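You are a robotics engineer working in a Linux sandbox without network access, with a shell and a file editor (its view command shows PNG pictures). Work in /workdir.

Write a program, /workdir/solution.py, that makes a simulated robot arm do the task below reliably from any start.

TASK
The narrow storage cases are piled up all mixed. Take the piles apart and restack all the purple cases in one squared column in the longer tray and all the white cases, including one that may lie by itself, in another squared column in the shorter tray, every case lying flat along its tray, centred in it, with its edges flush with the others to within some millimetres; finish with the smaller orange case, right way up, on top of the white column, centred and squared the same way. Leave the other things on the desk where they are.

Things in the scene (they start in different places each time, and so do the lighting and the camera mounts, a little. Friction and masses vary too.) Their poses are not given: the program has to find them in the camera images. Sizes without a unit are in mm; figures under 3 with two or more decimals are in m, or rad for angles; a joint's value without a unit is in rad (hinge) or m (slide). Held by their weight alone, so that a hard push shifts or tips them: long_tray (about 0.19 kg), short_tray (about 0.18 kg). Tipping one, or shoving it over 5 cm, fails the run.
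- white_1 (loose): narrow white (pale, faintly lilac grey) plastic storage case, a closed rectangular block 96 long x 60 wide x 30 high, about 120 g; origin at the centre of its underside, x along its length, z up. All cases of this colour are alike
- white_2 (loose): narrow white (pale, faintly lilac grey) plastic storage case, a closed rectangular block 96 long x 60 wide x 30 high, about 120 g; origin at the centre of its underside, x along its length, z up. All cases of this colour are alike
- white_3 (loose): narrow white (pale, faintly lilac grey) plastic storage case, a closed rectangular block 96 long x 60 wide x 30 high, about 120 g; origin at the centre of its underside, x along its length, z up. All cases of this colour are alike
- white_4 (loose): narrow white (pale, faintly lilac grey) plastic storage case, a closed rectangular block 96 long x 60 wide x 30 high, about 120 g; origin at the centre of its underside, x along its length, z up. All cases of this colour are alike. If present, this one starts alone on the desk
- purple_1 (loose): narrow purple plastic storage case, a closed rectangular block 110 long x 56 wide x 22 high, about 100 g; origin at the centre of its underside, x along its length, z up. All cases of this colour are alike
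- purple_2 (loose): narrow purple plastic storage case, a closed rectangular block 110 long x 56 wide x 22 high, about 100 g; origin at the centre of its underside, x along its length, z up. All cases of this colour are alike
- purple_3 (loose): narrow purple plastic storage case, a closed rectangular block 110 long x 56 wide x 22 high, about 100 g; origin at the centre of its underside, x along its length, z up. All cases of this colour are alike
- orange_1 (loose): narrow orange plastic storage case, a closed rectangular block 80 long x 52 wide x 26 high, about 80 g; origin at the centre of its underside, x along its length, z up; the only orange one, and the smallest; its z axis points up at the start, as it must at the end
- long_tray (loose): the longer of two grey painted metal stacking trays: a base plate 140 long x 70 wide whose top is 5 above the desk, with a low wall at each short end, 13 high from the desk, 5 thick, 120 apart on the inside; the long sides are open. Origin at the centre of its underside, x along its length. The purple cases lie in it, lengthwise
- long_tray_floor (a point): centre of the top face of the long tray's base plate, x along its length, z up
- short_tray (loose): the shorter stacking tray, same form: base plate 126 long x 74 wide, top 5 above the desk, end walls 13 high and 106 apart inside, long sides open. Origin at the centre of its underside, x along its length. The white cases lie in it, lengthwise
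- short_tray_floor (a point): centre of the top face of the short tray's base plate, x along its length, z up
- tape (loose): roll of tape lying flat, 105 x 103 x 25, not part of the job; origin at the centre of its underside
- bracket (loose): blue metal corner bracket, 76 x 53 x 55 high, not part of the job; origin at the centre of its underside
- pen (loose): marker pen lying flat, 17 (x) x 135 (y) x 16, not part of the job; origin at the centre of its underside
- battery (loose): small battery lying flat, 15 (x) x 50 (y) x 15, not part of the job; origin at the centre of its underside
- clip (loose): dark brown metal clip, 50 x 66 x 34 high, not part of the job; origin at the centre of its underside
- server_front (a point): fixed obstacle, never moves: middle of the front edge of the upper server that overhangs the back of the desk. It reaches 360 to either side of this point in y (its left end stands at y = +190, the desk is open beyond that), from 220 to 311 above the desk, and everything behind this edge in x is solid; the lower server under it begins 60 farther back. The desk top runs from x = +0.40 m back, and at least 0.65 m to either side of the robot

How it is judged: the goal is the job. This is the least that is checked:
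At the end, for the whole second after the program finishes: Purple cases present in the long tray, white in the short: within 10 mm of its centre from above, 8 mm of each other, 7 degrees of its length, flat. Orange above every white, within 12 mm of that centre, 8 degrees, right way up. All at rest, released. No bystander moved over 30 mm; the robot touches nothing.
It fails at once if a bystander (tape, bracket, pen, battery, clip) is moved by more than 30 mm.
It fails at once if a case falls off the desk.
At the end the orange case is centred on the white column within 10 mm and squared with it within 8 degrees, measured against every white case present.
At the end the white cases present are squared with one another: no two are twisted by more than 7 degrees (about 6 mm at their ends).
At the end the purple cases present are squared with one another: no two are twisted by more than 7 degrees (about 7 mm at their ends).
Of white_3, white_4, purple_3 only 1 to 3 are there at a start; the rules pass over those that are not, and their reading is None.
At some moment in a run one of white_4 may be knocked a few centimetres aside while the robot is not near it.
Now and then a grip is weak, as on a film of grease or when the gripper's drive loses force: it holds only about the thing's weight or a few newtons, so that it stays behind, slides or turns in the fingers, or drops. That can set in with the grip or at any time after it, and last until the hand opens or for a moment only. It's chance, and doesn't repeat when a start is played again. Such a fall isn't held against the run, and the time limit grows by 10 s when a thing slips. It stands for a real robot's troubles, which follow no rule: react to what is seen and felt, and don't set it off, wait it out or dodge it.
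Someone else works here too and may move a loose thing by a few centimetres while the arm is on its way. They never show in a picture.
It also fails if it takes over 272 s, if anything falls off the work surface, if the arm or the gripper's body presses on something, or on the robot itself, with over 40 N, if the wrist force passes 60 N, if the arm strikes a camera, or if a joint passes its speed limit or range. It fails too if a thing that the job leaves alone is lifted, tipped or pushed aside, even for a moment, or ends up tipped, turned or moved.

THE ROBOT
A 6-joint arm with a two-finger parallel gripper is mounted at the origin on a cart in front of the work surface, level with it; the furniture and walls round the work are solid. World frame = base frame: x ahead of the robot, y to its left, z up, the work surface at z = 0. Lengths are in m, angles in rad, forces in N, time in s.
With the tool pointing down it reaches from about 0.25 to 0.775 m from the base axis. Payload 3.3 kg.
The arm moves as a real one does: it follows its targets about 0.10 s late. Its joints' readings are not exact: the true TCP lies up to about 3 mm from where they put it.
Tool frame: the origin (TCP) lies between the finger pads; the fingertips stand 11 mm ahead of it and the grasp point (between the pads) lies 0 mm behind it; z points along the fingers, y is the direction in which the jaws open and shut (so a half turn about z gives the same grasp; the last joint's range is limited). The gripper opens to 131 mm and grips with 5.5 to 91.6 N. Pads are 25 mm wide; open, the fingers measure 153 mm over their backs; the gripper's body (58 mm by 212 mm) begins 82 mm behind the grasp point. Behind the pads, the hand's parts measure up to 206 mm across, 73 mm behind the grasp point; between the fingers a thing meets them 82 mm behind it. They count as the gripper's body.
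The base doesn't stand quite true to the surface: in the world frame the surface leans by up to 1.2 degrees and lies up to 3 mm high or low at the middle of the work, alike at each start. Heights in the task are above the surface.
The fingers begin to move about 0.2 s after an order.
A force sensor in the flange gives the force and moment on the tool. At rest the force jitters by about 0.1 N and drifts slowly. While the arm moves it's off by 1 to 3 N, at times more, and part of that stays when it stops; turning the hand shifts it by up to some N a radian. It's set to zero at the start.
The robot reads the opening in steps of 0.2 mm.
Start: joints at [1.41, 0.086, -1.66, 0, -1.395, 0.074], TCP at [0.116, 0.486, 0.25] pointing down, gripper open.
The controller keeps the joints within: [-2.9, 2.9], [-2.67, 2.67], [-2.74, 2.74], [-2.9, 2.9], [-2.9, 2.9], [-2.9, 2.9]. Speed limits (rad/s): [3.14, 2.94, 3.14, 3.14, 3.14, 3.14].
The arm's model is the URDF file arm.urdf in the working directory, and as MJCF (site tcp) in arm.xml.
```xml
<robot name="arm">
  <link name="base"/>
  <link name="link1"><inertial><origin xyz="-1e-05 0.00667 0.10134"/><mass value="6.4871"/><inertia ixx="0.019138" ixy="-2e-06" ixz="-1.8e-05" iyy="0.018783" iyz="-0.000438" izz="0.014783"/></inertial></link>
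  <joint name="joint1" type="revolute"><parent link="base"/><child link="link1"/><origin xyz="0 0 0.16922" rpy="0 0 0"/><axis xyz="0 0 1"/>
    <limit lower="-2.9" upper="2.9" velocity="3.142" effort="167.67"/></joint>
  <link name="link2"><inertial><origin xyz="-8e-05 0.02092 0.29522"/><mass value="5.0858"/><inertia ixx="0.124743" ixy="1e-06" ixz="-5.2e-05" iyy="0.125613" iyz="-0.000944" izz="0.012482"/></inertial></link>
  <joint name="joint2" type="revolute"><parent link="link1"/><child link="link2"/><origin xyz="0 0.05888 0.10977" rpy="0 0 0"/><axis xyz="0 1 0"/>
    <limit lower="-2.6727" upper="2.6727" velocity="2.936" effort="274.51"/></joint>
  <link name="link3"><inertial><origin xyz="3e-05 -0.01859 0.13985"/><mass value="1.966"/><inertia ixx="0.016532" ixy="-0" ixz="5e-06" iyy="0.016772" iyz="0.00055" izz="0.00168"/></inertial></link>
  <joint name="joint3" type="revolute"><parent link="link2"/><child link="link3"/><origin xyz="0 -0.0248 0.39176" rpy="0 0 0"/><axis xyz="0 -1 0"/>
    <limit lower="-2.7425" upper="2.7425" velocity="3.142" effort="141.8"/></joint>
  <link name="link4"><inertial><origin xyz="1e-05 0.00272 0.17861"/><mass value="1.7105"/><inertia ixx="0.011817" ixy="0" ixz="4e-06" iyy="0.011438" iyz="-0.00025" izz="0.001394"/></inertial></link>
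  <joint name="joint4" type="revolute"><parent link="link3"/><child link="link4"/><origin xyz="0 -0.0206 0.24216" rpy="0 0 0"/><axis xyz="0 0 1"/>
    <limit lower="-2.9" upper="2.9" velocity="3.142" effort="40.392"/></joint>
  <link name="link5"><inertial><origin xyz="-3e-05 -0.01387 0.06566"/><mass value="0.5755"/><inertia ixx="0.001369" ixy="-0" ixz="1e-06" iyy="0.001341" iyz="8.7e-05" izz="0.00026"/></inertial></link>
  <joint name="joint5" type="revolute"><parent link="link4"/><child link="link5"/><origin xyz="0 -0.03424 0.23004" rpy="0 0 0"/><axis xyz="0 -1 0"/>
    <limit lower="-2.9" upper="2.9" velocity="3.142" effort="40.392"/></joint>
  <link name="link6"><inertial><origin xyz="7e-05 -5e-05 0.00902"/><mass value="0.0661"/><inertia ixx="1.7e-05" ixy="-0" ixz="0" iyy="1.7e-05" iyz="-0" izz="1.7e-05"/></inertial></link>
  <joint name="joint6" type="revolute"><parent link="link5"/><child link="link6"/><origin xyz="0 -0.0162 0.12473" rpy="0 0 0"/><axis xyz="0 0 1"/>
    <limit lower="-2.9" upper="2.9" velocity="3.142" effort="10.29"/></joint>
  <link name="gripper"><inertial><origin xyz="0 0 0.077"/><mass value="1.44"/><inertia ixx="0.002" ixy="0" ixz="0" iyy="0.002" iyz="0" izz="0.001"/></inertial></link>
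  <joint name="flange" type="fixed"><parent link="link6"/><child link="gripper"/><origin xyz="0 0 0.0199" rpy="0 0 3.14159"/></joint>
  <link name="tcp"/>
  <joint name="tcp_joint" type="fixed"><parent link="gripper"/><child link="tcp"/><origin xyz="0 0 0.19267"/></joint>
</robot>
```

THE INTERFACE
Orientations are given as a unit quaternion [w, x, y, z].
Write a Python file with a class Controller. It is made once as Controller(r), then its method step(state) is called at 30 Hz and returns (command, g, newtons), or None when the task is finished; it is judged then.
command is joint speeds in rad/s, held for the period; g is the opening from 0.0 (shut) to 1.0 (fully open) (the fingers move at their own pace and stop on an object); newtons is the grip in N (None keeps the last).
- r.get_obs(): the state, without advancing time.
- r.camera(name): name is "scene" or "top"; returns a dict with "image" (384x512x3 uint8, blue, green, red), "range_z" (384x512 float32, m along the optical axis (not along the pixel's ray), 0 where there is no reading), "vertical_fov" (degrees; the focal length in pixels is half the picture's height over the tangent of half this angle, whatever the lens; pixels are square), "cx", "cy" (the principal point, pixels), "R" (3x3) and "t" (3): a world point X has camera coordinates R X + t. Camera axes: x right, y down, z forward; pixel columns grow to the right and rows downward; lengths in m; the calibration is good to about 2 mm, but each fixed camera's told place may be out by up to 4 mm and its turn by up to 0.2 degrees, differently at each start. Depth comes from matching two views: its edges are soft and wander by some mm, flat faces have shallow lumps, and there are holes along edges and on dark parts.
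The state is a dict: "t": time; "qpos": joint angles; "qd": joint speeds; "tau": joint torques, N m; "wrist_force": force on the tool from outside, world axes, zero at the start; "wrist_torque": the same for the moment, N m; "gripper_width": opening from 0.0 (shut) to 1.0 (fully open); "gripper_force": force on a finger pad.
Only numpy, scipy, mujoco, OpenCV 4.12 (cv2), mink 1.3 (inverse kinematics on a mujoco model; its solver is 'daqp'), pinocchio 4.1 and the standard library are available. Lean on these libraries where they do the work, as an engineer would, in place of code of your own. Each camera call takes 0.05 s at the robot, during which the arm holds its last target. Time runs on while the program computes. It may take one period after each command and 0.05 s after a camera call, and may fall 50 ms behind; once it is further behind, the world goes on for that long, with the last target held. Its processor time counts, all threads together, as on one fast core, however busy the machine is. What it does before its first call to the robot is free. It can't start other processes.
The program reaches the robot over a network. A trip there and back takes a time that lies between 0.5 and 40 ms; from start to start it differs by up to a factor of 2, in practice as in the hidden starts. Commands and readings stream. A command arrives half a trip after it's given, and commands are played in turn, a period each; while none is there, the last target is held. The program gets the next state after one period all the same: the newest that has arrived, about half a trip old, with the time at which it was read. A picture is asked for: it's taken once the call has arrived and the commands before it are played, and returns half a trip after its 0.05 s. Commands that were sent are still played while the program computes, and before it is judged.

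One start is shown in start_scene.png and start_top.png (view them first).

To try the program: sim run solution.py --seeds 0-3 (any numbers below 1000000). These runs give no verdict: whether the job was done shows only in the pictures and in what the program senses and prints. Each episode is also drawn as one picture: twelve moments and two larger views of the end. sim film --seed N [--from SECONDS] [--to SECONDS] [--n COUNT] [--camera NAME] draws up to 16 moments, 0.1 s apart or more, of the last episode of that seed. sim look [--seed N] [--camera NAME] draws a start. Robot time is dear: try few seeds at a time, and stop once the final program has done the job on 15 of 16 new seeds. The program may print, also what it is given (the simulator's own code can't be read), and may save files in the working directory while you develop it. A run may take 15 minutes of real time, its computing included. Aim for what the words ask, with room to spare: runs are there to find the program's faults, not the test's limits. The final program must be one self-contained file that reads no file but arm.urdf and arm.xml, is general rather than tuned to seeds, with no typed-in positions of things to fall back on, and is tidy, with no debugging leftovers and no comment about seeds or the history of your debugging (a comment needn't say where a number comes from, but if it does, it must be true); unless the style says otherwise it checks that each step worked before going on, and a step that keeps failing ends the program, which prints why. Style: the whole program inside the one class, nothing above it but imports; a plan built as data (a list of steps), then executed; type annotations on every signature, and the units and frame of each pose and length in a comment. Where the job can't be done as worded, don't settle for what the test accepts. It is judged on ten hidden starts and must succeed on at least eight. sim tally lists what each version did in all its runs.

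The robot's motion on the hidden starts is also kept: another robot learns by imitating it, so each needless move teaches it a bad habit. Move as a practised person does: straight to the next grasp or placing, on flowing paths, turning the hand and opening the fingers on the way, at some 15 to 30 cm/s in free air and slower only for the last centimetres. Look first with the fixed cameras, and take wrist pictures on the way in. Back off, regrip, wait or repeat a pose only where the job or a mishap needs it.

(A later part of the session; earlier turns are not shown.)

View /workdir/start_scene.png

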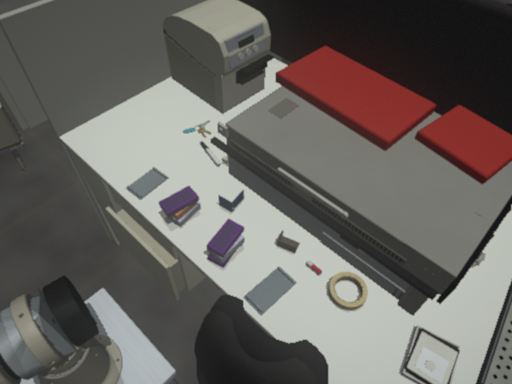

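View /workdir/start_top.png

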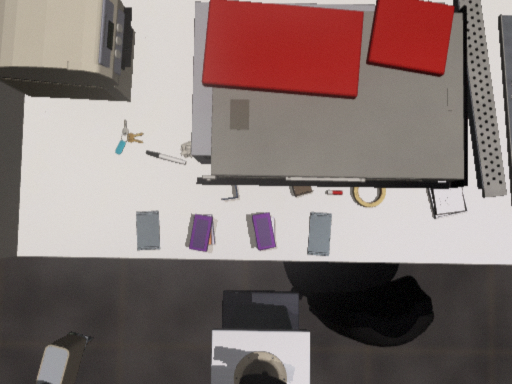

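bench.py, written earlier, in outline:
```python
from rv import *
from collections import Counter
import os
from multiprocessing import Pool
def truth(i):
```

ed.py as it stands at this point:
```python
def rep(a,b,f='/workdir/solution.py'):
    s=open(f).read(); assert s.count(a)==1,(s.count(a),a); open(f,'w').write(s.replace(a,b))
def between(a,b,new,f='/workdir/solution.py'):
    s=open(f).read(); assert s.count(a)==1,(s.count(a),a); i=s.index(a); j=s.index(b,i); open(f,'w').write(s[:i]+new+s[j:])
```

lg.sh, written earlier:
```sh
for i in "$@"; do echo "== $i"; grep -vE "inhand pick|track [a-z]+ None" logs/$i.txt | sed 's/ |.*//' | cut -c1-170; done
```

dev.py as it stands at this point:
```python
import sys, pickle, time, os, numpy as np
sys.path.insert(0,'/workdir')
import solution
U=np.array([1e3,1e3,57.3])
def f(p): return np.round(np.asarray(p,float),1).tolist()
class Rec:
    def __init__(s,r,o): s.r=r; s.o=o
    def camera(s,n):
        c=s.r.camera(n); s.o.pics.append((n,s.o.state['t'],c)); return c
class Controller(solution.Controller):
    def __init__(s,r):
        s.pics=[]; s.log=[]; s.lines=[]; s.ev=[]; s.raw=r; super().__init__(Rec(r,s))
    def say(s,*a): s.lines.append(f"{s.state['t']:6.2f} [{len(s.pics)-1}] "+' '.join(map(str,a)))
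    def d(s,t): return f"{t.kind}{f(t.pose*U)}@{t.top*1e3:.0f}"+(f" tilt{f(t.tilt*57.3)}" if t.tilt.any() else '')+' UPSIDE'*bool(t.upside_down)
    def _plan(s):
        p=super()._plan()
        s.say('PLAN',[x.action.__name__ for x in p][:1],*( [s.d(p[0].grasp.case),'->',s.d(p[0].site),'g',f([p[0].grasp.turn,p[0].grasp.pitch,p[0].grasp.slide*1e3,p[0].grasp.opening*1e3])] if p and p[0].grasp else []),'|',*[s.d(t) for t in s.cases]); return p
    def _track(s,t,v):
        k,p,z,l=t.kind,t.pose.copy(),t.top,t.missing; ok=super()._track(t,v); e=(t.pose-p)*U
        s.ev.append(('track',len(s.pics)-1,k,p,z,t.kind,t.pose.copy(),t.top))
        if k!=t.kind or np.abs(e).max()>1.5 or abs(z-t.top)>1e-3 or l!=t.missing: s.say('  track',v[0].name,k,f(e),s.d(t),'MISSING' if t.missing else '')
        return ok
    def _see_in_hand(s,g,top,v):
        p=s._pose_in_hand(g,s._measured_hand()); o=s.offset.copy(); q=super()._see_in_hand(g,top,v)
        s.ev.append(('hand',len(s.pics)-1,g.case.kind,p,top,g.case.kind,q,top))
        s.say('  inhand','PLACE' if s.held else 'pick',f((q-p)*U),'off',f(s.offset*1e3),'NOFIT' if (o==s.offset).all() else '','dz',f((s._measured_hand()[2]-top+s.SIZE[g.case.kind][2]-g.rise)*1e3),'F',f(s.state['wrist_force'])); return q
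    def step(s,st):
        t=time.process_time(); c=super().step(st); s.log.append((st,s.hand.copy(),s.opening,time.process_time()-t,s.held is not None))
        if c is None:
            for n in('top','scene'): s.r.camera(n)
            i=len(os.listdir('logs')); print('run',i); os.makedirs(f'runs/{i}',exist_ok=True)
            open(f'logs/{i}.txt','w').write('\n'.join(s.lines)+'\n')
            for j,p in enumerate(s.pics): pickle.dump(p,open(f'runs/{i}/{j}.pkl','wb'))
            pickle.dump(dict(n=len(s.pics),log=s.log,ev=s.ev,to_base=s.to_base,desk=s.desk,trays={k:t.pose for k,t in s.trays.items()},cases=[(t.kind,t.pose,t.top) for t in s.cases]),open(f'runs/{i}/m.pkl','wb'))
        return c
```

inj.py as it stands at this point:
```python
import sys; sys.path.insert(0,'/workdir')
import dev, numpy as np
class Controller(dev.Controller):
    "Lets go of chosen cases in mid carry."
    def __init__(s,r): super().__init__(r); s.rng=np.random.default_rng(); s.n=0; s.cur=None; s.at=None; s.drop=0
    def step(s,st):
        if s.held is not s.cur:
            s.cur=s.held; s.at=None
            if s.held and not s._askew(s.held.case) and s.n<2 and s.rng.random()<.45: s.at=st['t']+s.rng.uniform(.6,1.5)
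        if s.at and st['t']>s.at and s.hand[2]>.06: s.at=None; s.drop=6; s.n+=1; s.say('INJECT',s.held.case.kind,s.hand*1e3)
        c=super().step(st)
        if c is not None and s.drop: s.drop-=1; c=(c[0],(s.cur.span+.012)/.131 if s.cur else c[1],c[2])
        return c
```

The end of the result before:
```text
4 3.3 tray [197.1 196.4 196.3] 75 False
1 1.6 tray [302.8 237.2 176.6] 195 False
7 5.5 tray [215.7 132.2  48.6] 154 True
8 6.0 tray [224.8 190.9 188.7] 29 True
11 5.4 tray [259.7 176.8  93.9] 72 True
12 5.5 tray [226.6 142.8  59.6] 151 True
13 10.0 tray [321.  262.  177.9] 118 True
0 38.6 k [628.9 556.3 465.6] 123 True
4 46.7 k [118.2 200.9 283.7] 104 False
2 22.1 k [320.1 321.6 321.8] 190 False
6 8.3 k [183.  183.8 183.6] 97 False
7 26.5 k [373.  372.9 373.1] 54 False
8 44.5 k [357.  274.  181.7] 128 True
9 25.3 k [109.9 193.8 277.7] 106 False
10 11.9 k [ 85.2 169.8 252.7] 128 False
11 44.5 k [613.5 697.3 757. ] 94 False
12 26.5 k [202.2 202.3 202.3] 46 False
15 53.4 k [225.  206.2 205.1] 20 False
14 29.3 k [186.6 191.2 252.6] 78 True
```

```bash
cd /workdir; python - <<'E'
from bench import *
def one(i):
    m,c,V=load(i); out=[]; last=None
    for typ,j,kind,p,top in truth(i):
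        if kind in c.trays or typ=='hand': continue
        if j!=last: v=V(j); last=j
        t=c.Thing(kind,p,top); a,b=c._lid_shares(t,p,[v]); out.append((i,j,a,b,c._fit(t,p,[v],True).pose is not None,v.name=='top'))
    return out
with Pool(4) as P: A=np.array(sum(P.map(one,[1,2,3,5,6,7,9,10,12,13,14,15]),[]))
print(len(A)); np.set_printoptions(precision=2); print(A[A[:,3]>.04])
E
python - <<'E'
from ed import *
rep("        c=s.r.camera(n); s.o.pics.append((n,s.o.state['t'],c)); return c","        c=s.r.camera(n); pickle.dump((n,s.o.state['t'],c),open(f'runs/{s.o.id}/{len(s.o.pics)}.pkl','wb')); s.o.pics.append(n); return c",'/workdir/dev.py')
rep("        s.pics=[];","""        for s.id in range(len(os.listdir('runs')),999):
            try: os.mkdir(f'runs/{s.id}'); break
            except FileExistsError: pass
        s.f=open(f'logs/{s.id}.txt','w',buffering=1); print('run',s.id)
        s.pics=[];""",'/workdir/dev.py')
rep("""s.lines.append(f"{s.state['t']:6.2f} [{len(s.pics)-1}] "+' '.join(map(str,a)))""","""s.f.write(f"{s.state['t']:6.2f} [{len(s.pics)-1}] "+' '.join(map(str,a))+'\\n')""",'/workdir/dev.py')
between("        if c is None:","            pickle.dump(dict(","        if c is None or len(s.log)%300==0 and 0:\n            for n in('top','scene'): s.r.camera(n)\n            i=s.id\n",'/workdir/dev.py')
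rep("s.held.case.kind,s.hand*1e3)","s.held.case.kind,dev.f(s.hand*1e3))",'/workdir/inj.py')
rep("and s.hand[2]>.06:","and s.hand[2]>.06 and s.held and np.linalg.norm(s.hand[:2]-s.trays[s.TRAY_OF[s.held.case.kind]].pose[:2])>.12:",'/workdir/inj.py')
E
ls runs
```

```text
1951
[[ 6.    9.    0.17  0.57  0.    1.  ]
 [ 7.   24.    0.28  0.4   0.    0.  ]
 [ 7.   25.    0.15  0.74  0.    1.  ]
 [ 9.   21.    0.67  0.05  1.    0.  ]
 [ 9.   25.    0.    0.99  0.    0.  ]
 [14.   17.    0.84  0.06  1.    0.  ]
 [14.   20.    0.87  0.05  1.    0.  ]
 [14.   32.    0.39  0.05  1.    0.  ]
 [14.   34.    0.72  0.05  1.    0.  ]
 [14.   35.    0.71  0.05  1.    0.  ]
 [14.   42.    0.69  0.05  1.    0.  ]
 [14.   44.    0.44  0.05  1.    0.  ]
 [15.   29.    0.37  0.08  1.    0.  ]]
0
1
10
11
12
13
14
15
2
3
4
5
6
7
8
9
```

```bash
cd /workdir && wc -l solution.py && sed -n 1,400p solution.py
```

```bash
cd /workdir && sed -n 400,780p solution.py
```

```bash
cd /workdir && sed -n '780,$p' solution.py
```

```bash
cd /workdir && cat dev.py inj.py ed.py lg.sh end.py tr.py; ls; sim tally
```

```text
1296 solution.py
import itertools
from collections.abc import Callable, Generator
from dataclasses import dataclass, field, replace
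from typing import Any

import cv2
import mink
import mujoco
import numpy as np
from scipy import ndimage, optimize
from scipy.spatial.transform import Rotation


class Controller:
    """Sorts mixed piles of cases into two trays and tops the white column with the orange case.

    Lengths are in m, angles in rad, forces in N and times in s, unless a comment says otherwise.
    Desk frame: x, y as the scene camera measures them, z the height above the desk.
    Arm frame: x, y of the robot's base frame as its joints measure them, z the height above the desk.
    A thing's pose is [x, y, yaw] in the desk frame.
    A hand pose is the TCP's [x, y, z, yaw, pitch] in the arm frame. The jaws open across the direction
    yaw; pitch turns the hand about that axis, away from pointing straight down.
    """

    Command = tuple[np.ndarray, float, float]
    Motion = Generator[Command, None, Any]

    DT = 1 / 30
    # Length, width and height in the thing's own frame; a tray's height is that of its floor.
    SIZE = {"white": (0.096, 0.060, 0.030), "purple": (0.110, 0.056, 0.022), "orange": (0.080, 0.052, 0.026),
            "long": (0.140, 0.070, 0.005), "short": (0.126, 0.074, 0.005)}
    TRAY_OF = {"purple": "long", "white": "short", "orange": "short"}
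    WALL_HEIGHT = 0.013  # of a tray's ends, above the desk
    # A case's lid has an inner panel; its distance from the lid's back end, front end and sides.
    PANEL_INSET = (0.008, 0.014, 0.010)
    # Weights on blue, green and red whose sum rises from a panel to its rim, or from a tray to the desk.
    CONTRAST = {"white": (0.0, 1.0, 0.0), "purple": (0.5, -1.0, 0.5), "orange": (0.2, 0.8, 0.0),
                "long": (0.0, 0.3, 0.7), "short": (0.0, 0.3, 0.7)}
    WORK_X, WORK_Y = (0.39, 0.65), (-0.56, 0.62)  # searched part of the desk, desk frame
    SERVER_UNDERSIDE = 0.22  # above the desk

    FULL_OPENING = 0.131
    FINGERTIP = 0.011  # ahead of the TCP
    BODY_HALF = (0.029, 0.106)  # gripper body, along the direction yaw and along the jaws
    BODY_SPAN = (0.073, 0.17)  # gripper body, from and to this far behind the TCP
    WRIST_SETBACK = 0.337  # wrist centre behind the TCP
    SHOULDER_HEIGHT, ARM_REACH = 0.279, 0.84  # above the base; farthest wrist centre from the shoulder
    GRIP_FORCE = 16.0
    TOUCH_FORCE, LANDING_FORCE, BUMP_FORCE = 1.9, 6.0, 14.0  # sudden changes of the wrist force

    SPEED, CREEP, ACCELERATION = 0.28, 0.009, 0.8  # m/s, m/s, m/s^2
    TURN_RADIUS = 0.2  # a turn of the hand counts as a path of this many m per rad
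    SEAT_ERROR = (0.005, np.radians(3.5))  # a case farther than this from its tray's pose is placed again
    MAX_FAILURES = 5  # in a row
    MAX_PLANS = 50

    @dataclass(eq=False)
    class Thing:
        """A tray or the top case of a stack. Kind None: an uncovered case not yet seen, or a bare spot."""
        kind: str | None
        pose: np.ndarray  # [x, y, yaw] of the centre, desk frame
        top: float  # the lid or the tray's floor above the desk; if tilted, as it would be without the tilt
        tilt: np.ndarray = field(default_factory=lambda: np.zeros(2))  # level rotation vector, desk frame
        info: np.ndarray = field(default_factory=lambda: np.zeros((3, 3)))  # inverse covariance of pose
        readings: dict[str, list[float]] = field(default_factory=dict)  # of top, by their source
        missing: bool = False  # the last picture of its place showed it gone
        upside_down: bool = False

    @dataclass
    class View:
        """One picture and its geometry in the desk frame."""
        name: str
        image: np.ndarray
        depth: np.ndarray  # along the optical axis
        height: np.ndarray  # above the desk, per pixel; 1 where unknown
        cover: np.ndarray  # height, less the blur that spreads from tall things
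        project: np.ndarray  # 3x4, desk frame to pixels
        eye: np.ndarray  # camera position

    @dataclass
    class Fit:
        """How a thing's edges match the pictures."""
        pose: np.ndarray | None = None  # [x, y, yaw], desk frame; None if they do not match
        info: np.ndarray | None = None  # inverse covariance of pose
        support: float = 0.0  # number of pieces of edge that match
        share: float = 0.0  # of the visible pieces that match, in the worse direction
        panel_share: float = 0.0  # of the visible pieces of the lid's panel that match
        hidden: bool = False  # too little is visible to tell

    @dataclass
    class Grasp:
        """How the hand sits on a case, in the case's own frame."""
        case: "Controller.Thing"
        turn: float  # hand yaw minus case yaw
        pitch: float  # of the hand when the case lies flat
        slide: float  # TCP from the case's centre, along the hand's direction yaw
        rise: float  # TCP above the case's underside
        span: float  # size of the case between the jaws
        opening: float  # of the jaws, on the way in and out
        last_tilt: float  # of the case about the jaws' axis, as it is put down

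    @dataclass
    class Step:
        """One entry of a plan."""
        action: Callable[["Controller.Step"], "Controller.Motion"]
        grasp: "Controller.Grasp | None" = None
        site: "Controller.Thing | None" = None  # a tray or a bare spot

    class Failure(Exception):
        """A step did not work; the message says why."""

    def __init__(self, r: Any) -> None:
        cv2.setNumThreads(1)
        self.r = r
        model = mujoco.MjModel.from_xml_path("arm.xml")
        self.commanded = mink.Configuration(model)
        self.measured = mink.Configuration(model)
        self.tcp_task = mink.FrameTask("tcp", "site", position_cost=1.0, orientation_cost=0.3)
        self.limits = [mink.ConfigurationLimit(model),
                       mink.VelocityLimit(model, {f"joint{i}": 2.0 for i in range(1, 7)})]
        self.pixels = np.dstack([*np.meshgrid(np.arange(512), np.arange(384)), np.ones((384, 512))]).astype(np.float32)
        self.unit_box = np.array(list(itertools.product(*(np.linspace(-0.5, 0.5, n) for n in (9, 5, 2)))))

        self.state: dict[str, Any] = {}
        self.hand = np.zeros(5)  # commanded hand pose
        self.opening = self.FULL_OPENING  # commanded
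        self.desk = np.zeros(3)  # base-frame height of the desk: desk @ [x, y, 1]
        self.to_base: dict[str, np.ndarray] = {}  # per camera, 4x4, desk frame to the base frame it reports in
        # Kalman filter. Arm-frame xy minus desk-frame xy is offset[:4].reshape(2, 2) @ [1, y];
        # offset[4] is the slide of the current grasp.
        self.offset = np.zeros(5)
        self.offset_cov = np.diag([0.002, 0.004, 0.004, 0.006, 0.0]) ** 2
        self.server_x = np.inf  # front edge of the overhang, desk frame
        self.clutter = np.zeros((0, 3))  # points on everything but the cases and trays, desk frame
        self.bystanders = np.zeros((0, 3))  # the clutter as it was at the start
        self.chair = np.zeros((0, 3))  # points on the chair in front of the desk, desk frame
        self.first_scene: Controller.View | None = None
        self.trays: dict[str, Controller.Thing] = {}
        self.cases: list[Controller.Thing] = []
        self.total_height = 0.0  # of all the cases together
        self.held: Controller.Grasp | None = None
        self.lost_track = False
        self.program = self._run()

    def step(self, state: dict[str, Any]) -> Command | None:
        self.state = state
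        return next(self.program, None)

    # ------------------------------------------------------------------ planning

    def _run(self) -> Motion:
        """Plan for what can be seen, carry the plan out, and plan again for what that uncovers."""
        self.commanded.update(self.state["qpos"])
        try:
            self._first_look()
        except self.Failure as failure:
            print(f"Stopped: {failure}")
            return
        self.hand = self._measured_hand()
        failures, checked = 0, False
        for _ in range(self.MAX_PLANS):
            try:
                plan = self._plan()
                if not plan and checked:
                    self._report()
                    return
                checked = not plan
                for step in plan or [self.Step(self._withdraw)]:
                    yield from step.action(step)
                    if step.action == self._release:
                        failures = 0
            except self.Failure as failure:
                failures += 1
                print(f"{self.state['t']:.1f} s: {failure}")
                if failures >= self.MAX_FAILURES:
                    print(f"Stopped after {failures} failures in a row: {failure}")
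                    return
        print("Stopped: the cases do not stay where they are put")

    def _plan(self) -> list[Step]:
        """The steps that move the next case; none when the job is done."""
        placing = (self._carry, self._touch_down, self._release)
        if self._needs_survey():
            return [self.Step(self._stand_back_and_survey)]
        if self.held:
            site = self._tray_for(self.held) or self._bare_spot(self.held)
            return [self.Step(action, self.held, site) for action in placing]
        waiting = [case for case in self.cases if not self._seated(case)]
        if not waiting:
            return []
        moves = []
        for case in waiting:
            grasp = self._choose_grasp(case) if case.kind and not case.missing else None
            if grasp is None:
                continue
            rank, site = self._rank(case), self._tray_for(grasp)
            if site is None and rank > 1:
                if self._bottom(case) < 0.012 and self._crosswise(grasp):
                    continue  # it covers nothing, so it can wait where it is
                rank = 6  # parking comes last
            moves.append((rank, np.linalg.norm(case.pose[:2] - self.hand[:2]), grasp, site))
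        if moves:
            _, _, grasp, site = min(moves, key=lambda move: move[:2])
            site = site or self._bare_spot(grasp)
            return [self.Step(action, grasp, site) for action in (self._reach, self._grip, *placing)]
        self.lost_track = True
        raise self.Failure("no remaining case can be seen, gripped and placed")

    def _needs_survey(self) -> bool:
        """Whether a case may have fallen; one gone from the bare desk has only slid, and will show up nearby."""
        return self.lost_track or any(case.missing and case.top > 0.032 for case in self.cases)

    def _rank(self, case: Thing) -> int:
        """Order of work: mishaps, a lone white case (which frees desk space), white, purple, orange."""
        if case.tilt.any():
            return 0
        if self._tray_under(case) or case.upside_down:
            return 1
        if case.kind == "white":
            return 2 if self._bottom(case) < 0.012 else 3
        return 4 if case.kind == "purple" else 5

    def _bottom(self, case: Thing) -> float:
        """Height of a flat case's underside above the desk."""
        return case.top - self.SIZE[case.kind][2]

    def _askew(self, case: Thing) -> bool:
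        """Whether a case has to be turned about a level axis before it can be stacked."""
        return bool(case.tilt.any() or case.upside_down)

    def _crosswise(self, grasp: Grasp) -> bool:
        return grasp.span == self.SIZE[grasp.case.kind][1]

    def _tray_under(self, case: Thing) -> Thing | None:
        for tray in self.trays.values():
            if (np.abs(self._axes(tray.pose[2]) @ (case.pose[:2] - tray.pose[:2])) < (0.065, 0.042)).all():
                return tray
        return None

    def _only(self, kind: str, height: float) -> bool:
        """Whether a stack of this height can be made of cases of one kind, or of none."""
        each = self.SIZE[kind][2]
        return height > -0.004 and abs(height - each * round(height / each)) < 0.0035

    def _half_turn(self, angle: float) -> float:
        """An angle brought within a quarter turn of zero by half turns."""
        return (angle + np.pi / 2) % np.pi - np.pi / 2

    def _difference(self, pose: np.ndarray, other: np.ndarray) -> np.ndarray:
        """pose minus other, counting a half turn as none."""
        return np.r_[pose[:2] - other[:2], self._half_turn(pose[2] - other[2])]

    def _in_column(self, case: Thing, tray: Thing) -> bool:
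        """Whether a stack has the right kind of case on top, squared with the tray, at the right height."""
        if case.kind is None:
            return False
        kind = "purple" if tray.kind == "long" else "white"
        error = self._difference(case.pose, tray.pose)
        return (self.TRAY_OF[case.kind] == tray.kind and not self._askew(case)
                and self._only(kind, self._bottom(case) - tray.top)
                and np.linalg.norm(error[:2]) < self.SEAT_ERROR[0] and abs(error[2]) < self.SEAT_ERROR[1])

    def _seated(self, case: Thing) -> bool:
        tray = self._tray_under(case)
        return bool(case.kind and tray and self._in_column(case, tray)
                    and not (case.kind == "orange" and self._whites_left()))

    def _whites_left(self) -> bool:
        """Whether a white case is in the hand, or may lie anywhere but in its column."""
        if self.held and self.held.case.kind == "white":
            return True
        for case in self.cases:
            tray = self._tray_under(case)
            if tray and self._in_column(case, tray):
                continue
            hidden = (self._bottom(case) if case.kind else case.top) - (tray.top if tray else 0.0)
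            covers_white = hidden > 0.012 and not self._only("purple", hidden) and tray is not self.trays["short"]
            if case.kind == "white" or covers_white:
                return True
        return False

    def _support(self, site: Thing, case: Thing) -> Thing:
        """What the case would rest on at a site."""
        stacks = [other for other in self.cases if other is not case and self._tray_under(other) is site]
        if stacks:
            return min(stacks, key=lambda other: self._in_column(other, site))
        if case in self.cases and self._tray_under(case) is site and self._bottom(case) > 0.02:
            return self.Thing(None, site.pose, self._bottom(case))
        return site

    def _target(self, site: Thing, grasp: Grasp) -> Thing:
        """The case as it should lie at a site: between flush with its support and centred in the tray."""
        case = grasp.case
        support = self._support(site, case)
        pose = site.pose + (0.5 * self._difference(support.pose, site.pose) if support.kind else 0.0)
        halfway = (case.pose[2] + grasp.turn) / 2
        pose[2] = halfway + self._half_turn(pose[2] + grasp.turn - halfway) - grasp.turn
        tilt = grasp.last_tilt * self._axes(pose[2] + grasp.turn)[1]
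        target = self.Thing(case.kind, pose, 0.0, tilt)
        target.top = support.top - self._outline(target)[:, 2].min()
        return target

    def _rolling_axis(self, yaw: float) -> np.ndarray:
        """A case's long axis, pointing away from the robot, so that quarter turns about it add up."""
        return self._axes(self._half_turn(yaw))[0]

    def _tray_for(self, grasp: Grasp) -> Thing | None:
        """The case's tray, if the case and the column are ready for each other and there is room for the hand."""
        case = grasp.case
        tray = self.trays[self.TRAY_OF[case.kind]]
        support = self._support(tray, case)
        if self._askew(case) or not self._crosswise(grasp) or (case.kind == "orange" and self._whites_left()):
            return None
        if support is not tray and (support.kind == "orange" or not self._in_column(support, tray)):
            return None
        return tray if self._room(grasp, self._target(tray, grasp), (case, support, tray), True) > 0.002 else None

    def _bare_spot(self, grasp: Grasp) -> Thing:
        """A place on the desk to park a case: well clear of everything and little out of the way."""
        case = grasp.case
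        tray = self.trays[self.TRAY_OF[case.kind]]
        vacated = (case,) if case.tilt.any() or self._bottom(case) < 0.012 else ()
        points = self._obstacles(vacated)
        row = np.mean([other.pose[0] for other in self.trays.values()])
        spots = np.array(list(itertools.product([max(row, self.WORK_X[0] + 0.075)],
                                                np.arange(self.WORK_Y[0] + 0.05, self.WORK_Y[1] - 0.05, 0.005))))
        beside = np.abs(points[:, 0] - spots[0, 0]) < 0.07
        apart = np.abs(spots[:, 1:] - points[beside, 1]).min(axis=1, initial=1.0)
        detour = np.linalg.norm(spots - case.pose[:2], axis=1) + np.linalg.norm(spots - tray.pose[:2], axis=1)
        for index in np.argsort(detour + 20 * np.maximum(0.12 - apart, 0.0)):
            spot = self.Thing(None, np.r_[spots[index], tray.pose[2]], 0.0)
            if self._room(grasp, self._target(spot, grasp), vacated, True) > 0.008:
                return spot
        self.lost_track = True
        raise self.Failure(f"there is no room to park the {case.kind} case")

    def _choose_grasp(self, case: Thing) -> Grasp | None:
        """Straight down across the middle of the case if there is room; else tilted, off centre or lengthwise."""
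        length, width, _ = self.SIZE[case.kind]
        options = []
        for turn, span in ((0.0, width), (np.pi / 2, length)):
            yaw = self._half_turn(case.pose[2] + turn)
            along, across = self._axes(yaw)
            if abs(case.tilt @ along) > 0.35 or (case.upside_down and span == width):
                continue  # these faces are not upright enough to grip
            tilt = case.tilt @ across
            if case.upside_down:  # a quarter turn stands it on its side
                last_tilts = [self._rolling_axis(case.pose[2]) @ across * np.pi / 2]
            else:  # if it cannot be laid flat, it is tipped far enough to fall flat, or just taken into the open
                last_tilts = [0.0] if abs(tilt) < 0.6 else [0.0, np.copysign(0.5, tilt), tilt]
            for (rank, last_tilt), lean, slide, play, rise in itertools.product(
                    enumerate(last_tilts), (0.0, -0.3, 0.3, -0.55, 0.55), (0.0, -0.015, 0.015), (0.032, 0.016),
                    (0.018, 0.022)):
                first, last = lean - (last_tilt - tilt) / 2, lean + (last_tilt - tilt) / 2  # the hand's pitch
                steepest = max(abs(first), abs(last))
                if steepest > 0.85 or (steepest > 0.2 and rise < 0.02):
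                    continue
                cost = 2 * rank + turn + abs(lean) + 40 * abs(slide) - 10 * play + 50 * rise + 6 * abs(case.tilt @ along)
                options.append((cost, self.Grasp(case, yaw - case.pose[2], first - tilt, slide, rise, span,
                                                 min(span + play, self.FULL_OPENING), last_tilt)))
        for _, grasp in sorted(options, key=lambda option: option[0]):
            if self._room(grasp, case, (case,), False) > 0.003:
                return grasp
        return None

    def _rotation(self, thing: Thing) -> np.ndarray:
        """3x3, the thing's own frame to the desk frame."""
        return (Rotation.from_rotvec([*thing.tilt, 0.0]) * Rotation.from_rotvec([0.0, 0.0, thing.pose[2]])).as_matrix()

    def _outline(self, thing: Thing) -> np.ndarray:
        """Points on a thing, desk frame; an unseen case counts as a generous block."""
        size = np.array(self.SIZE[thing.kind] if thing.kind else (0.12, 0.09, 0.02))
        points = (self.unit_box * size) @ self._rotation(thing).T + np.r_[thing.pose[:2], thing.top - size[2] / 2]
        if thing.kind in self.trays:
            points[np.abs(self.unit_box[:, 0]) == 0.5, 2] = self.WALL_HEIGHT
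        return points

    def _obstacles(self, leave_out: tuple[Thing, ...]) -> np.ndarray:
        """Points on the clutter, the stacks and the trays, desk frame."""
        things = [thing for thing in (*self.cases, *self.trays.values()) if thing not in leave_out]
        return np.vstack([self.clutter, *map(self._outline, things)])

    def _room(self, grasp: Grasp, at: Thing, leave_out: tuple[Thing, ...], laden: bool) -> float:
        """Least sideways gap round the hand (and its load, if laden) with the grasped case lying as `at`."""
        *centre, z, yaw, pitch = self._hand_pose(grasp, at) - np.r_[self._offset_at(at.pose[1]), 0.0, 0.0, 0.0]
        back = np.r_[self._axes(yaw)[0] * np.sin(pitch), np.cos(pitch)]  # from the TCP towards the wrist
        wrist = np.r_[centre, z] + self.WRIST_SETBACK * back
        if np.linalg.norm(wrist - [0.0, 0.0, self.SHOULDER_HEIGHT]) > self.ARM_REACH:
            return -1.0
        jaw = grasp.opening / 2
        # Cross-sections of the hand: distance behind the TCP, half size along the direction yaw, and across it.
        sections = [(-self.FINGERTIP, 0.013, jaw + 0.013), (0.012, 0.013, jaw + 0.015), (0.035, 0.015, jaw + 0.025),
                    *((distance, *self.BODY_HALF) for distance in np.linspace(*self.BODY_SPAN, 4)),
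                    *((distance, 0.05, 0.05) for distance in (0.24, self.WRIST_SETBACK))]
        parts = [(centre + distance * back[:2], yaw, (half * back[2], across),
                  z + distance * back[2] - half * abs(np.sin(pitch))) for distance, half, across in sections]
        if laden:
            parts.append((at.pose[:2], at.pose[2], np.array(self.SIZE[at.kind][:2]) / 2, self._outline(at)[:, 2].min()))
        points = np.vstack([self._obstacles(leave_out), self.chair])
        gaps = [self._x_limit(z, yaw, pitch) - centre[0]]
```

```text
        gaps = [self._x_limit(z, yaw, pitch) - centre[0]]
        for middle, angle, half, lowest in parts:
            local = (points[points[:, 2] > lowest - 0.003, :2] - middle) @ self._axes(angle).T
            gaps.append((np.abs(local) - half).max(axis=1).min(initial=1.0))
        return min(gaps)

    def _x_limit(self, z: float | np.ndarray, yaw: float | np.ndarray, pitch: float | np.ndarray) -> float | np.ndarray:
        """Largest x of the TCP at which the wrist and the gripper's body keep clear of the overhang."""
        lean = np.sin(pitch) * np.cos(yaw)
        body = self.BODY_HALF[0] * np.abs(np.cos(yaw)) + self.BODY_HALF[1] * np.abs(np.sin(yaw))
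        below = np.maximum(self.SERVER_UNDERSIDE - 0.01 - self.BODY_SPAN[1] - z, 0.0)
        wrist = 0.045 + np.maximum(self.BODY_SPAN[1] * lean, self.WRIST_SETBACK * lean)
        return self.server_x - 0.008 - np.maximum(wrist, body + self.BODY_SPAN[1] * lean - below)

    def _stacked_height(self) -> float:
        """The height of all the cases accounted for, together."""
        total = self.SIZE[self.held.case.kind][2] if self.held else 0.0
        for case in self.cases:
            tray = self._tray_under(case)
            total += self.SIZE[case.kind][2] if case.tilt.any() else case.top - (tray.top if tray else 0.0)
        return total

    def _report(self) -> None:
        if self.total_height - self._stacked_height() > 0.015:
            print("Not finished: a case has gone missing")
        for case in self.cases:
            error = self._difference(case.pose, self._tray_under(case).pose)
            print(f"Column with {case.kind} on top: {case.top * 1e3:.0f} mm high, "
                  f"{np.linalg.norm(error[:2]) * 1e3:.1f} mm and {np.degrees(abs(error[2])):.1f} degrees off its tray")

    # ------------------------------------------------------------------ steps

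    def _reach(self, step: Step) -> Motion:
        """Bring the open jaws round the case, checking on the way in that it still lies there."""
        grasp, case = step.grasp, step.grasp.case
        self.opening = grasp.opening

        def aim() -> np.ndarray:
            self._look(("scene",))
            if self._needs_survey() or case.missing:
                raise self.Failure("a case is not where it was")
            if self._room(grasp, case, (case,), False) < 0.0:
                raise self.Failure(f"there is no room round the {case.kind} case any more")
            if step.site.kind and self._tray_for(grasp) is None:
                raise self.Failure(f"the {step.site.kind} tray is not ready any more")
            return self._hand_pose(grasp, case)

        yield from self._travel(self._hand_pose(grasp, case), aim)

    def _grip(self, step: Step) -> Motion:
        """Close on the case, check its width, and see where it sits in the hand."""
        grasp, case = step.grasp, step.grasp.case
        self.opening = 0.0
        yield from self._wait(0.1)
        self._look(("top",), skip=case)
        if self._needs_survey() or (step.site.kind and self._tray_for(grasp) is None):
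            self.opening = grasp.opening
            yield from self._wait(0.3)
            raise self.Failure(f"the place for the {case.kind} case has changed")
        yield from self._wait(1.2, lambda: self.state["gripper_force"] > 0.3 and self._gap() < grasp.span + 0.004)
        yield from self._wait(self.DT)
        if abs(self._gap() - grasp.span) > 0.004:
            gap, self.opening, self.lost_track = self._gap(), grasp.opening, True
            yield from self._wait(0.6)
            raise self.Failure(f"the jaws closed to {gap * 1e3:.0f} mm on the {case.kind} case")
        self.offset[4] = grasp.slide
        self._forget_slide()
        if not self._askew(case):
            hand = self._measured_hand()
            grasp.rise = hand[2] - self._bottom(case)
            self._learn_offset(case.pose[:2], hand, self._axes(hand[3])[0], 0.0007 ** 2)
            self._see_in_hand(grasp, case.top, self._look(("scene",), skip=case))
            self.offset_cov[4, 4] += 0.0005 ** 2
        self.cases.remove(case)
        if self._bottom(case) > 0.018 and not case.tilt.any():
            self.cases.append(self.Thing(None, (self._tray_under(case) or case).pose.copy(), self._bottom(case),
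                                         readings={"case above": [self._bottom(case)]}))
        self.held = grasp

    def _carry(self, step: Step) -> Motion:
        """Take the case to just above its place, checking on the way in that the place has not changed."""
        grasp, site = step.grasp, step.site

        def goal() -> np.ndarray:
            return self._raised(self._hand_pose(grasp, self._target(site, grasp)), 0.001)

        def aim() -> np.ndarray:
            self._look(("scene",))
            blocked = (self._tray_for(grasp) is None if site.kind
                       else self._room(grasp, self._target(site, grasp), (), True) < 0.0)
            if self._needs_survey() or blocked:
                raise self.Failure(f"the place for the {grasp.case.kind} case has changed")
            return goal()

        yield from self._travel(goal(), aim)

    def _touch_down(self, step: Step) -> Motion:
        """Lower the case until it is borne. In a tray, shift it if the picture shows it off its place."""
        grasp, site = step.grasp, step.site
        target, support = self._target(site, grasp), self._support(site, grasp.case)
        level = self._hand_pose(grasp, target)[2]
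        pose = target.pose
        for tries_left in (2, 1, 0):
            yield from self._feel_down(level)
            if site.kind is None:
                break
            early = self._measured_hand()[2] - level
            on_wall = support is site and abs(early - (self.WALL_HEIGHT - site.top)) < 0.003
            pose = self._see_in_hand(grasp, target.top + early * on_wall, self._look(("scene",), skip=support))
            shift = np.r_[target.pose[:2] - pose[:2], 0.0, 0.0, 0.0]
            if np.linalg.norm(shift) < 0.0035 or not tries_left:
                break
            corners = [self.hand, *(self._raised(self.hand + part * shift, up)
                                    for part, up in ((0, 0.006), (1, 0.006), (1, 0.002)))]
            yield from self._follow(self._timed(self._rounded(corners)))
        self.cases = [case for case in self.cases if case is not support]
        self.lost_track |= self._askew(grasp.case)
        grasp.case = replace(target, pose=pose, info=np.diag(np.array([0.001, 0.001, 0.02]) ** -2.0))

    def _release(self, step: Step) -> Motion:
        """Open the jaws, looking the desk over meanwhile."""
        self.opening, self.held = step.grasp.opening, None
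        self.cases.append(step.grasp.case)
        yield from self._wait(self.DT)
        self._look(("top",), skip=step.grasp.case)
        if not (yield from self._wait(1.5, lambda: self._gap() > step.grasp.span + 0.004)):
            raise self.Failure("the jaws did not open")

    def _withdraw(self, step: Step) -> Motion:
        """Lift the hand off the finished column and check the result."""
        lift = max(self._floor(self.hand[:2], self._obstacles(())) + 0.07 - self.hand[2], 0.0)
        yield from self._follow(self._timed(np.array([self.hand, self._raised(self.hand, lift)])))
        self._look(("scene", "top"))

    def _stand_back_and_survey(self, step: Step) -> Motion:
        """Take the hand off the desk, out of the top camera's way, and find everything afresh."""
        spot = np.array([0.30, np.clip(self.hand[1], 0.08, 0.5), 0.19, 0.0, 0.0])  # hand pose, left of the chair
        if np.linalg.norm(spot - self.hand) > 0.01:
            yield from self._follow(self._timed(self._rounded(self._route(spot))))
        yield from self._wait(0.15)
        self._survey([self._view(name, self.r.camera(name)) for name in ("top", "scene")])

    def _check_grip(self) -> Motion:
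        """Stop and fail if the jaws have closed on nothing. A case that stayed behind is found again at once."""
        if not self.held or self._gap() > self.held.span - 0.008:
            return
        grasp, case, self.held = self.held, self.held.case, None
        self.opening = grasp.opening
        yield from self._wait(0.3)
        yield from self._wait(1.0, lambda: self._gap() > grasp.span)
        near_start = np.linalg.norm(self.hand[:2] - case.pose[:2]) < 0.08 and not self._askew(case)
        self.cases = [other for other in self.cases if np.linalg.norm(other.pose[:2] - case.pose[:2]) > 0.045]
        self.cases.append(case)
        case.info = np.zeros((3, 3))
        if near_start and self._track(case, [self._view("scene", self.r.camera("scene"))]):
            raise self.Failure(f"the {case.kind} case slipped and stayed behind")
        self.lost_track = True
        raise self.Failure(f"the {case.kind} case fell out of the hand")

    # ------------------------------------------------------------------ hand and eye

    def _offset_at(self, y: float) -> np.ndarray:
        """Arm-frame xy minus desk-frame xy."""
        return self.offset[:4].reshape(2, 2) @ [1.0, y]

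    def _hand_pose(self, grasp: Grasp, at: Thing) -> np.ndarray:
        """The hand pose for this grasp with the case lying as `at`."""
        yaw = at.pose[2] + grasp.turn
        along, across = self._axes(yaw)
        half_height, roll = self.SIZE[at.kind][2] / 2, at.tilt @ across
        forward, up = self._axes(roll) @ [grasp.slide, grasp.rise - half_height]
        xy = at.pose[:2] + self._offset_at(at.pose[1]) + forward * along
        return np.r_[xy, at.top - half_height + up, yaw, grasp.pitch + roll]

    def _pose_in_hand(self, grasp: Grasp, hand: np.ndarray) -> np.ndarray:
        """The pose of the flat, gripped case for a hand pose."""
        xy = hand[:2] - self._offset_at(hand[1]) - self.offset[4] * self._axes(hand[3])[0]
        return np.r_[xy, hand[3] - grasp.turn]

    def _learn_offset(self, xy: np.ndarray, hand: np.ndarray, direction: np.ndarray, variance: float) -> bool:
        """Kalman update from a gripped case seen at xy, along one direction; returns whether it was plausible."""
        row = direction @ np.c_[np.kron(np.eye(2), [1.0, xy[1]]), self._axes(hand[3])[0]]
        surprise = direction @ (hand[:2] - xy) - row @ self.offset
        variance += row @ self.offset_cov @ row
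        if surprise ** 2 > 11 * variance:
            return False
        gain = self.offset_cov @ row / variance
        self.offset += gain * surprise
        self.offset_cov -= np.outer(gain, row @ self.offset_cov)
        return True

    def _forget_slide(self) -> None:
        self.offset_cov[4] = self.offset_cov[:, 4] = 0.0
        self.offset_cov[4, 4] = 0.02 ** 2

    def _see_in_hand(self, grasp: Grasp, top: float, views: list[View]) -> np.ndarray:
        """The pose of the gripped case, at rest with its lid at a height.

        The jaws centre the case, so seeing it there also shows the cameras' offset from the arm.
        """
        hand = self._measured_hand()
        fit = self._locate(self.Thing(grasp.case.kind, self._pose_in_hand(grasp, hand), top), views, 0.014, 0.0)
        if fit.pose is not None:
            spread = np.linalg.inv(fit.info)[:2, :2] + 0.001 ** 2 * np.eye(2)
            along, across = self._axes(hand[3])
            centred = self._learn_offset(fit.pose[:2], hand, across, across @ spread @ across)
            if centred and not self._learn_offset(fit.pose[:2], hand, along, along @ spread @ along) and self.held:
                self._forget_slide()  # it has slid in the fingers
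                self._learn_offset(fit.pose[:2], hand, along, along @ spread @ along)
        grasp.slide = self.offset[4]
        return self._pose_in_hand(grasp, hand)

    # ------------------------------------------------------------------ motion

    def _axes(self, yaw: float) -> np.ndarray:
        """Rows: the unit vectors along and across the direction yaw."""
        return np.array([[np.cos(yaw), np.sin(yaw)], [-np.sin(yaw), np.cos(yaw)]])

    def _raised(self, hand: np.ndarray, by: float) -> np.ndarray:
        return hand + [0.0, 0.0, by, 0.0, 0.0]

    def _gap(self) -> float:
        """Measured opening of the jaws."""
        return self.state["gripper_width"] * self.FULL_OPENING

    def _measured_hand(self) -> np.ndarray:
        self.measured.update(self.state["qpos"])
        tcp = self.measured.get_transform_frame_to_world("tcp", "site")
        yaw, pitch, _ = (self._desk_lean().inv() * Rotation.from_matrix(tcp.rotation().as_matrix())).as_euler("ZYX")
        x, y, z = tcp.translation()
        return np.array([x, y, z - self.desk @ [x, y, 1.0], yaw, pitch])

    def _desk_lean(self) -> Rotation:
        return Rotation.from_rotvec([self.desk[1], -self.desk[0], 0.0])

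    def _command(self, hand: np.ndarray) -> Command:
        """Joint speeds that take the arm's target to this hand pose in one period."""
        rotation = self._desk_lean() * Rotation.from_euler("ZYX", [hand[3], hand[4], np.pi])
        position = np.r_[hand[:2], hand[2] + self.desk @ [*hand[:2], 1.0]]
        self.tcp_task.set_target(mink.SE3.from_rotation_and_translation(
            mink.SO3.from_matrix(rotation.as_matrix()), position))
        speeds = mink.solve_ik(self.commanded, [self.tcp_task], self.DT, "daqp", 1e-6, limits=self.limits)
        self.commanded.integrate_inplace(speeds, self.DT)
        self.hand = hand.copy()
        return speeds, self.opening / self.FULL_OPENING, self.GRIP_FORCE

    def _wait(self, seconds: float, until: Callable[[], bool] = lambda: False) -> Motion:
        """Hold still for a time, or until a condition holds; returns whether it did."""
        for _ in range(round(seconds / self.DT)):
            if until():
                return True
            yield self._command(self.hand)
        return until()

    def _floor(self, xy: np.ndarray, points: np.ndarray) -> float:
        """The height that the fingers and their load must clear at a place, given the obstacles' points."""
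        distance = np.linalg.norm(points[:, :2] - xy, axis=1)
        heights = np.where(distance < 0.07, points[:, 2], points[:, 2] - self.BODY_SPAN[0])
        return heights[distance < 0.125].max(initial=self.WALL_HEIGHT)

    def _route(self, goal: np.ndarray) -> list[np.ndarray]:
        """Corner poses of a path straight up, over the stacks and straight down."""
        start, points = self.hand, self._obstacles(())
        under = self.held.rise if self.held else self.FINGERTIP  # lowest point below the TCP
        if max(abs(start[4]), abs(goal[4])) > 0.2 or (self.held and self._askew(self.held.case)):
            under = 0.06
        corners = [start.copy(), goal.copy()]
        clear = [self._floor(corner[:2], points) + under for corner in corners]
        corners[0][2] = max(start[2], clear[0] + (0.04 if start[2] < clear[0] + 0.01 else 0.015))
        corners[1][2] = goal[2] if goal[0] < self.WORK_X[0] else max(clear[1], goal[2]) + 0.04
        if min(start[0], goal[0]) < self.WORK_X[0] and min(start[1], goal[1]) < 0.0:
            via = np.array([0.44, 0.06])  # arm frame; keeps the hand away from the chair
            before, after = (np.linalg.norm(via - corner[:2]) for corner in corners)
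            corners.insert(1, np.r_[via, (after * corners[0] + before * corners[1])[2:] / (before + after)])
        shares = np.linspace(1 / 15, 1.0, 15)
        for leg in itertools.pairwise(corners):
            lower, higher = sorted(leg, key=lambda corner: corner[2])
            spots = higher[:2] + shares[:, None] * (lower - higher)[:2]
            needs = np.array([self._floor(spot, points) for spot in spots]) + under + 0.025
            higher[2] = max(higher[2], needs.max())
            lower[2] = max(lower[2], np.max(higher[2] + (needs - higher[2]) / shares))
        return [start, *corners, goal]

    def _rounded(self, corners: list[np.ndarray]) -> np.ndarray:
        """Dense hand poses along a polyline with its corners rounded off."""
        corners = [corners[0], *(b for a, b in itertools.pairwise(corners) if np.linalg.norm(b - a) > 1e-4)]
        path = [corners[0]]
        share = np.linspace(0.0, 1.0, 25)[:, None]
        for before, corner, after in zip(corners, corners[1:], corners[2:]):
            ends = []
            for other in (before, after):
                leg = other - corner
                length = max(np.linalg.norm(leg[:3]), 1e-6)
                upright = np.linalg.norm(leg[:2]) < 1e-6 and np.linalg.norm(leg[3:]) < 1e-6
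                ends.append(corner + leg * (min(0.035 / length, 0.9) if upright else min(0.09 / length, 0.5)))
            path.extend((1 - share) ** 2 * ends[0] + 2 * share * (1 - share) * corner + share ** 2 * ends[1])
        return np.array([*path, corners[-1]])

    def _timed(self, path: np.ndarray, look_from: float = 0.0) -> np.ndarray:
        """One hand pose per period along a path: brisk in free air, slow at the end.

        It eases off for a picture where the level distance to the end falls below look_from.
        """
        scale = np.array([1.0, 1.0, 1.0, self.TURN_RADIUS, self.WRIST_SETBACK])
        length = np.r_[0.0, np.cumsum(np.linalg.norm(np.diff(path, axis=0) * scale, axis=1))]
        if length[-1] < 2e-4:
            return path[-1:]
        s = np.linspace(0.0, length[-1], int(length[-1] / 0.002) + 5)
        path = np.column_stack([np.interp(s, length, column) for column in path.T])
        reachable = np.maximum(path[0, 0] - s, path[-1, 0] - s[::-1])
        path[:, 0] = np.minimum(path[:, 0], np.maximum(self._x_limit(*path[:, 2:].T), reachable))
        bend = np.linalg.norm(np.gradient(np.gradient(path * scale, s, axis=0), s, axis=0), axis=1)
        # Squared speeds, limited by the bends, the nearness of the end and the acceleration.
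        limit = np.minimum(self.SPEED ** 2, 1.5 * self.ACCELERATION / (ndimage.uniform_filter1d(bend, 5) + 1e-6))
        limit = np.minimum(limit, (0.025 + 4.0 * s[::-1]) ** 2)
        look = np.argmax(np.linalg.norm(path[:, :2] - path[-1, :2], axis=1) < look_from)
        limit[look] = min(limit[look], (self.SPEED / 2) ** 2)
        limit[[0, -1]] = 0.0
        gain = 2 * self.ACCELERATION * s
        limit = np.minimum.accumulate(limit - gain) + gain
        limit = np.minimum.accumulate((limit + gain)[::-1])[::-1] - gain
        speed = np.sqrt(np.maximum(limit, 0.0))
        times = np.r_[0.0, np.cumsum(2 * np.diff(s) / (speed[1:] + speed[:-1]))]
        ticks = np.arange(-self.DT, times[-1] + 2 * self.DT, self.DT)
        poses = np.column_stack([np.interp(ticks, times, column) for column in path.T])
        return ndimage.uniform_filter1d(poses, 3, axis=0, mode="nearest")[1:]

    def _look_from(self, goal: np.ndarray) -> float:
        """How far short of a goal to take the last picture of it.

        As late as possible, unless the chair hides one end of the place, for then the hand must not hide the other.
        """
        column, row = np.round(self._pixel(self.first_scene, goal[:3] - [0.06, 0.0, 0.02])).astype(int)
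        behind_chair = self.first_scene.height[np.clip(row, 0, 383), np.clip(column, 0, 511)] > 0.2
        return 0.14 if behind_chair and self.hand[1] > goal[1] + 0.16 else 0.012

    def _travel(self, goal: np.ndarray, aim: Callable[[], np.ndarray]) -> Motion:
        """Move to a hand pose in one sweep. Near the end aim() gives the goal afresh, and the change is blended in."""
        for _ in range(self.MAX_FAILURES):
            look_from = self._look_from(goal)
            poses = self._timed(self._rounded(self._route(goal)), look_from)
            distance = np.linalg.norm(poses[:, :2] - goal[:2], axis=1)
            look = int(np.argmax(distance < look_from) or np.argmax(poses[:, 2]))
            yield from self._follow(poses[:look])
            change = aim() - goal
            goal = goal + change
            if np.linalg.norm(change[:3]) < 0.005 + 0.25 * look_from and abs(change[3]) < 0.12:
                rest = poses[look:]
                periods = min(np.sum(distance[look:] > 0.012) + 8, len(rest))
                blend = np.minimum(np.arange(1, len(rest) + 1) / periods, 1.0)[:, None]
                yield from self._follow(rest + change * blend ** 2 * (3 - 2 * blend), landing=True)
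                return
        raise self.Failure("the goal keeps moving")

    def _follow(self, poses: np.ndarray, landing: bool = False) -> Motion:
        """Play hand poses, watching the grip and the wrist. A landing ends early if the load meets its support."""
        forces = [self.state["wrist_force"]]
        for pose in poses:
            yield self._command(pose)
            yield from self._check_grip()
            forces.append(self.state["wrist_force"])
            push = forces[-1] - np.median(forces[-10:], axis=0)
            if landing and self.held and push[2] > self.LANDING_FORCE and pose[2] < poses[-1, 2] + 0.025:
                yield self._command(self._raised(self._measured_hand(), 0.003))
                yield from self._wait(0.3)
                return
            if np.linalg.norm([*push[:2], max(push[2], 0.0)]) > self.BUMP_FORCE:
                yield self._command(self._measured_hand())
                yield from self._wait(0.2)
                self.lost_track = True
                raise self.Failure("the hand bumped into something")

    def _feel_down(self, level: float) -> Motion:
        """Creep down until the load is borne, which is expected at a TCP height; then take the pressure off."""
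        forces = [self.state["wrist_force"][2]]
        while (above := self._measured_hand()[2] - level) > -0.003:
            enough = self.TOUCH_FORCE if above < 0.003 else self.LANDING_FORCE
            if np.mean(forces[-2:]) - np.median(forces[-15:]) > enough or forces[-1] - forces[0] > self.BUMP_FORCE:
                break
            if self.hand[2] < level + above - 0.005:
                break  # the arm no longer follows
```

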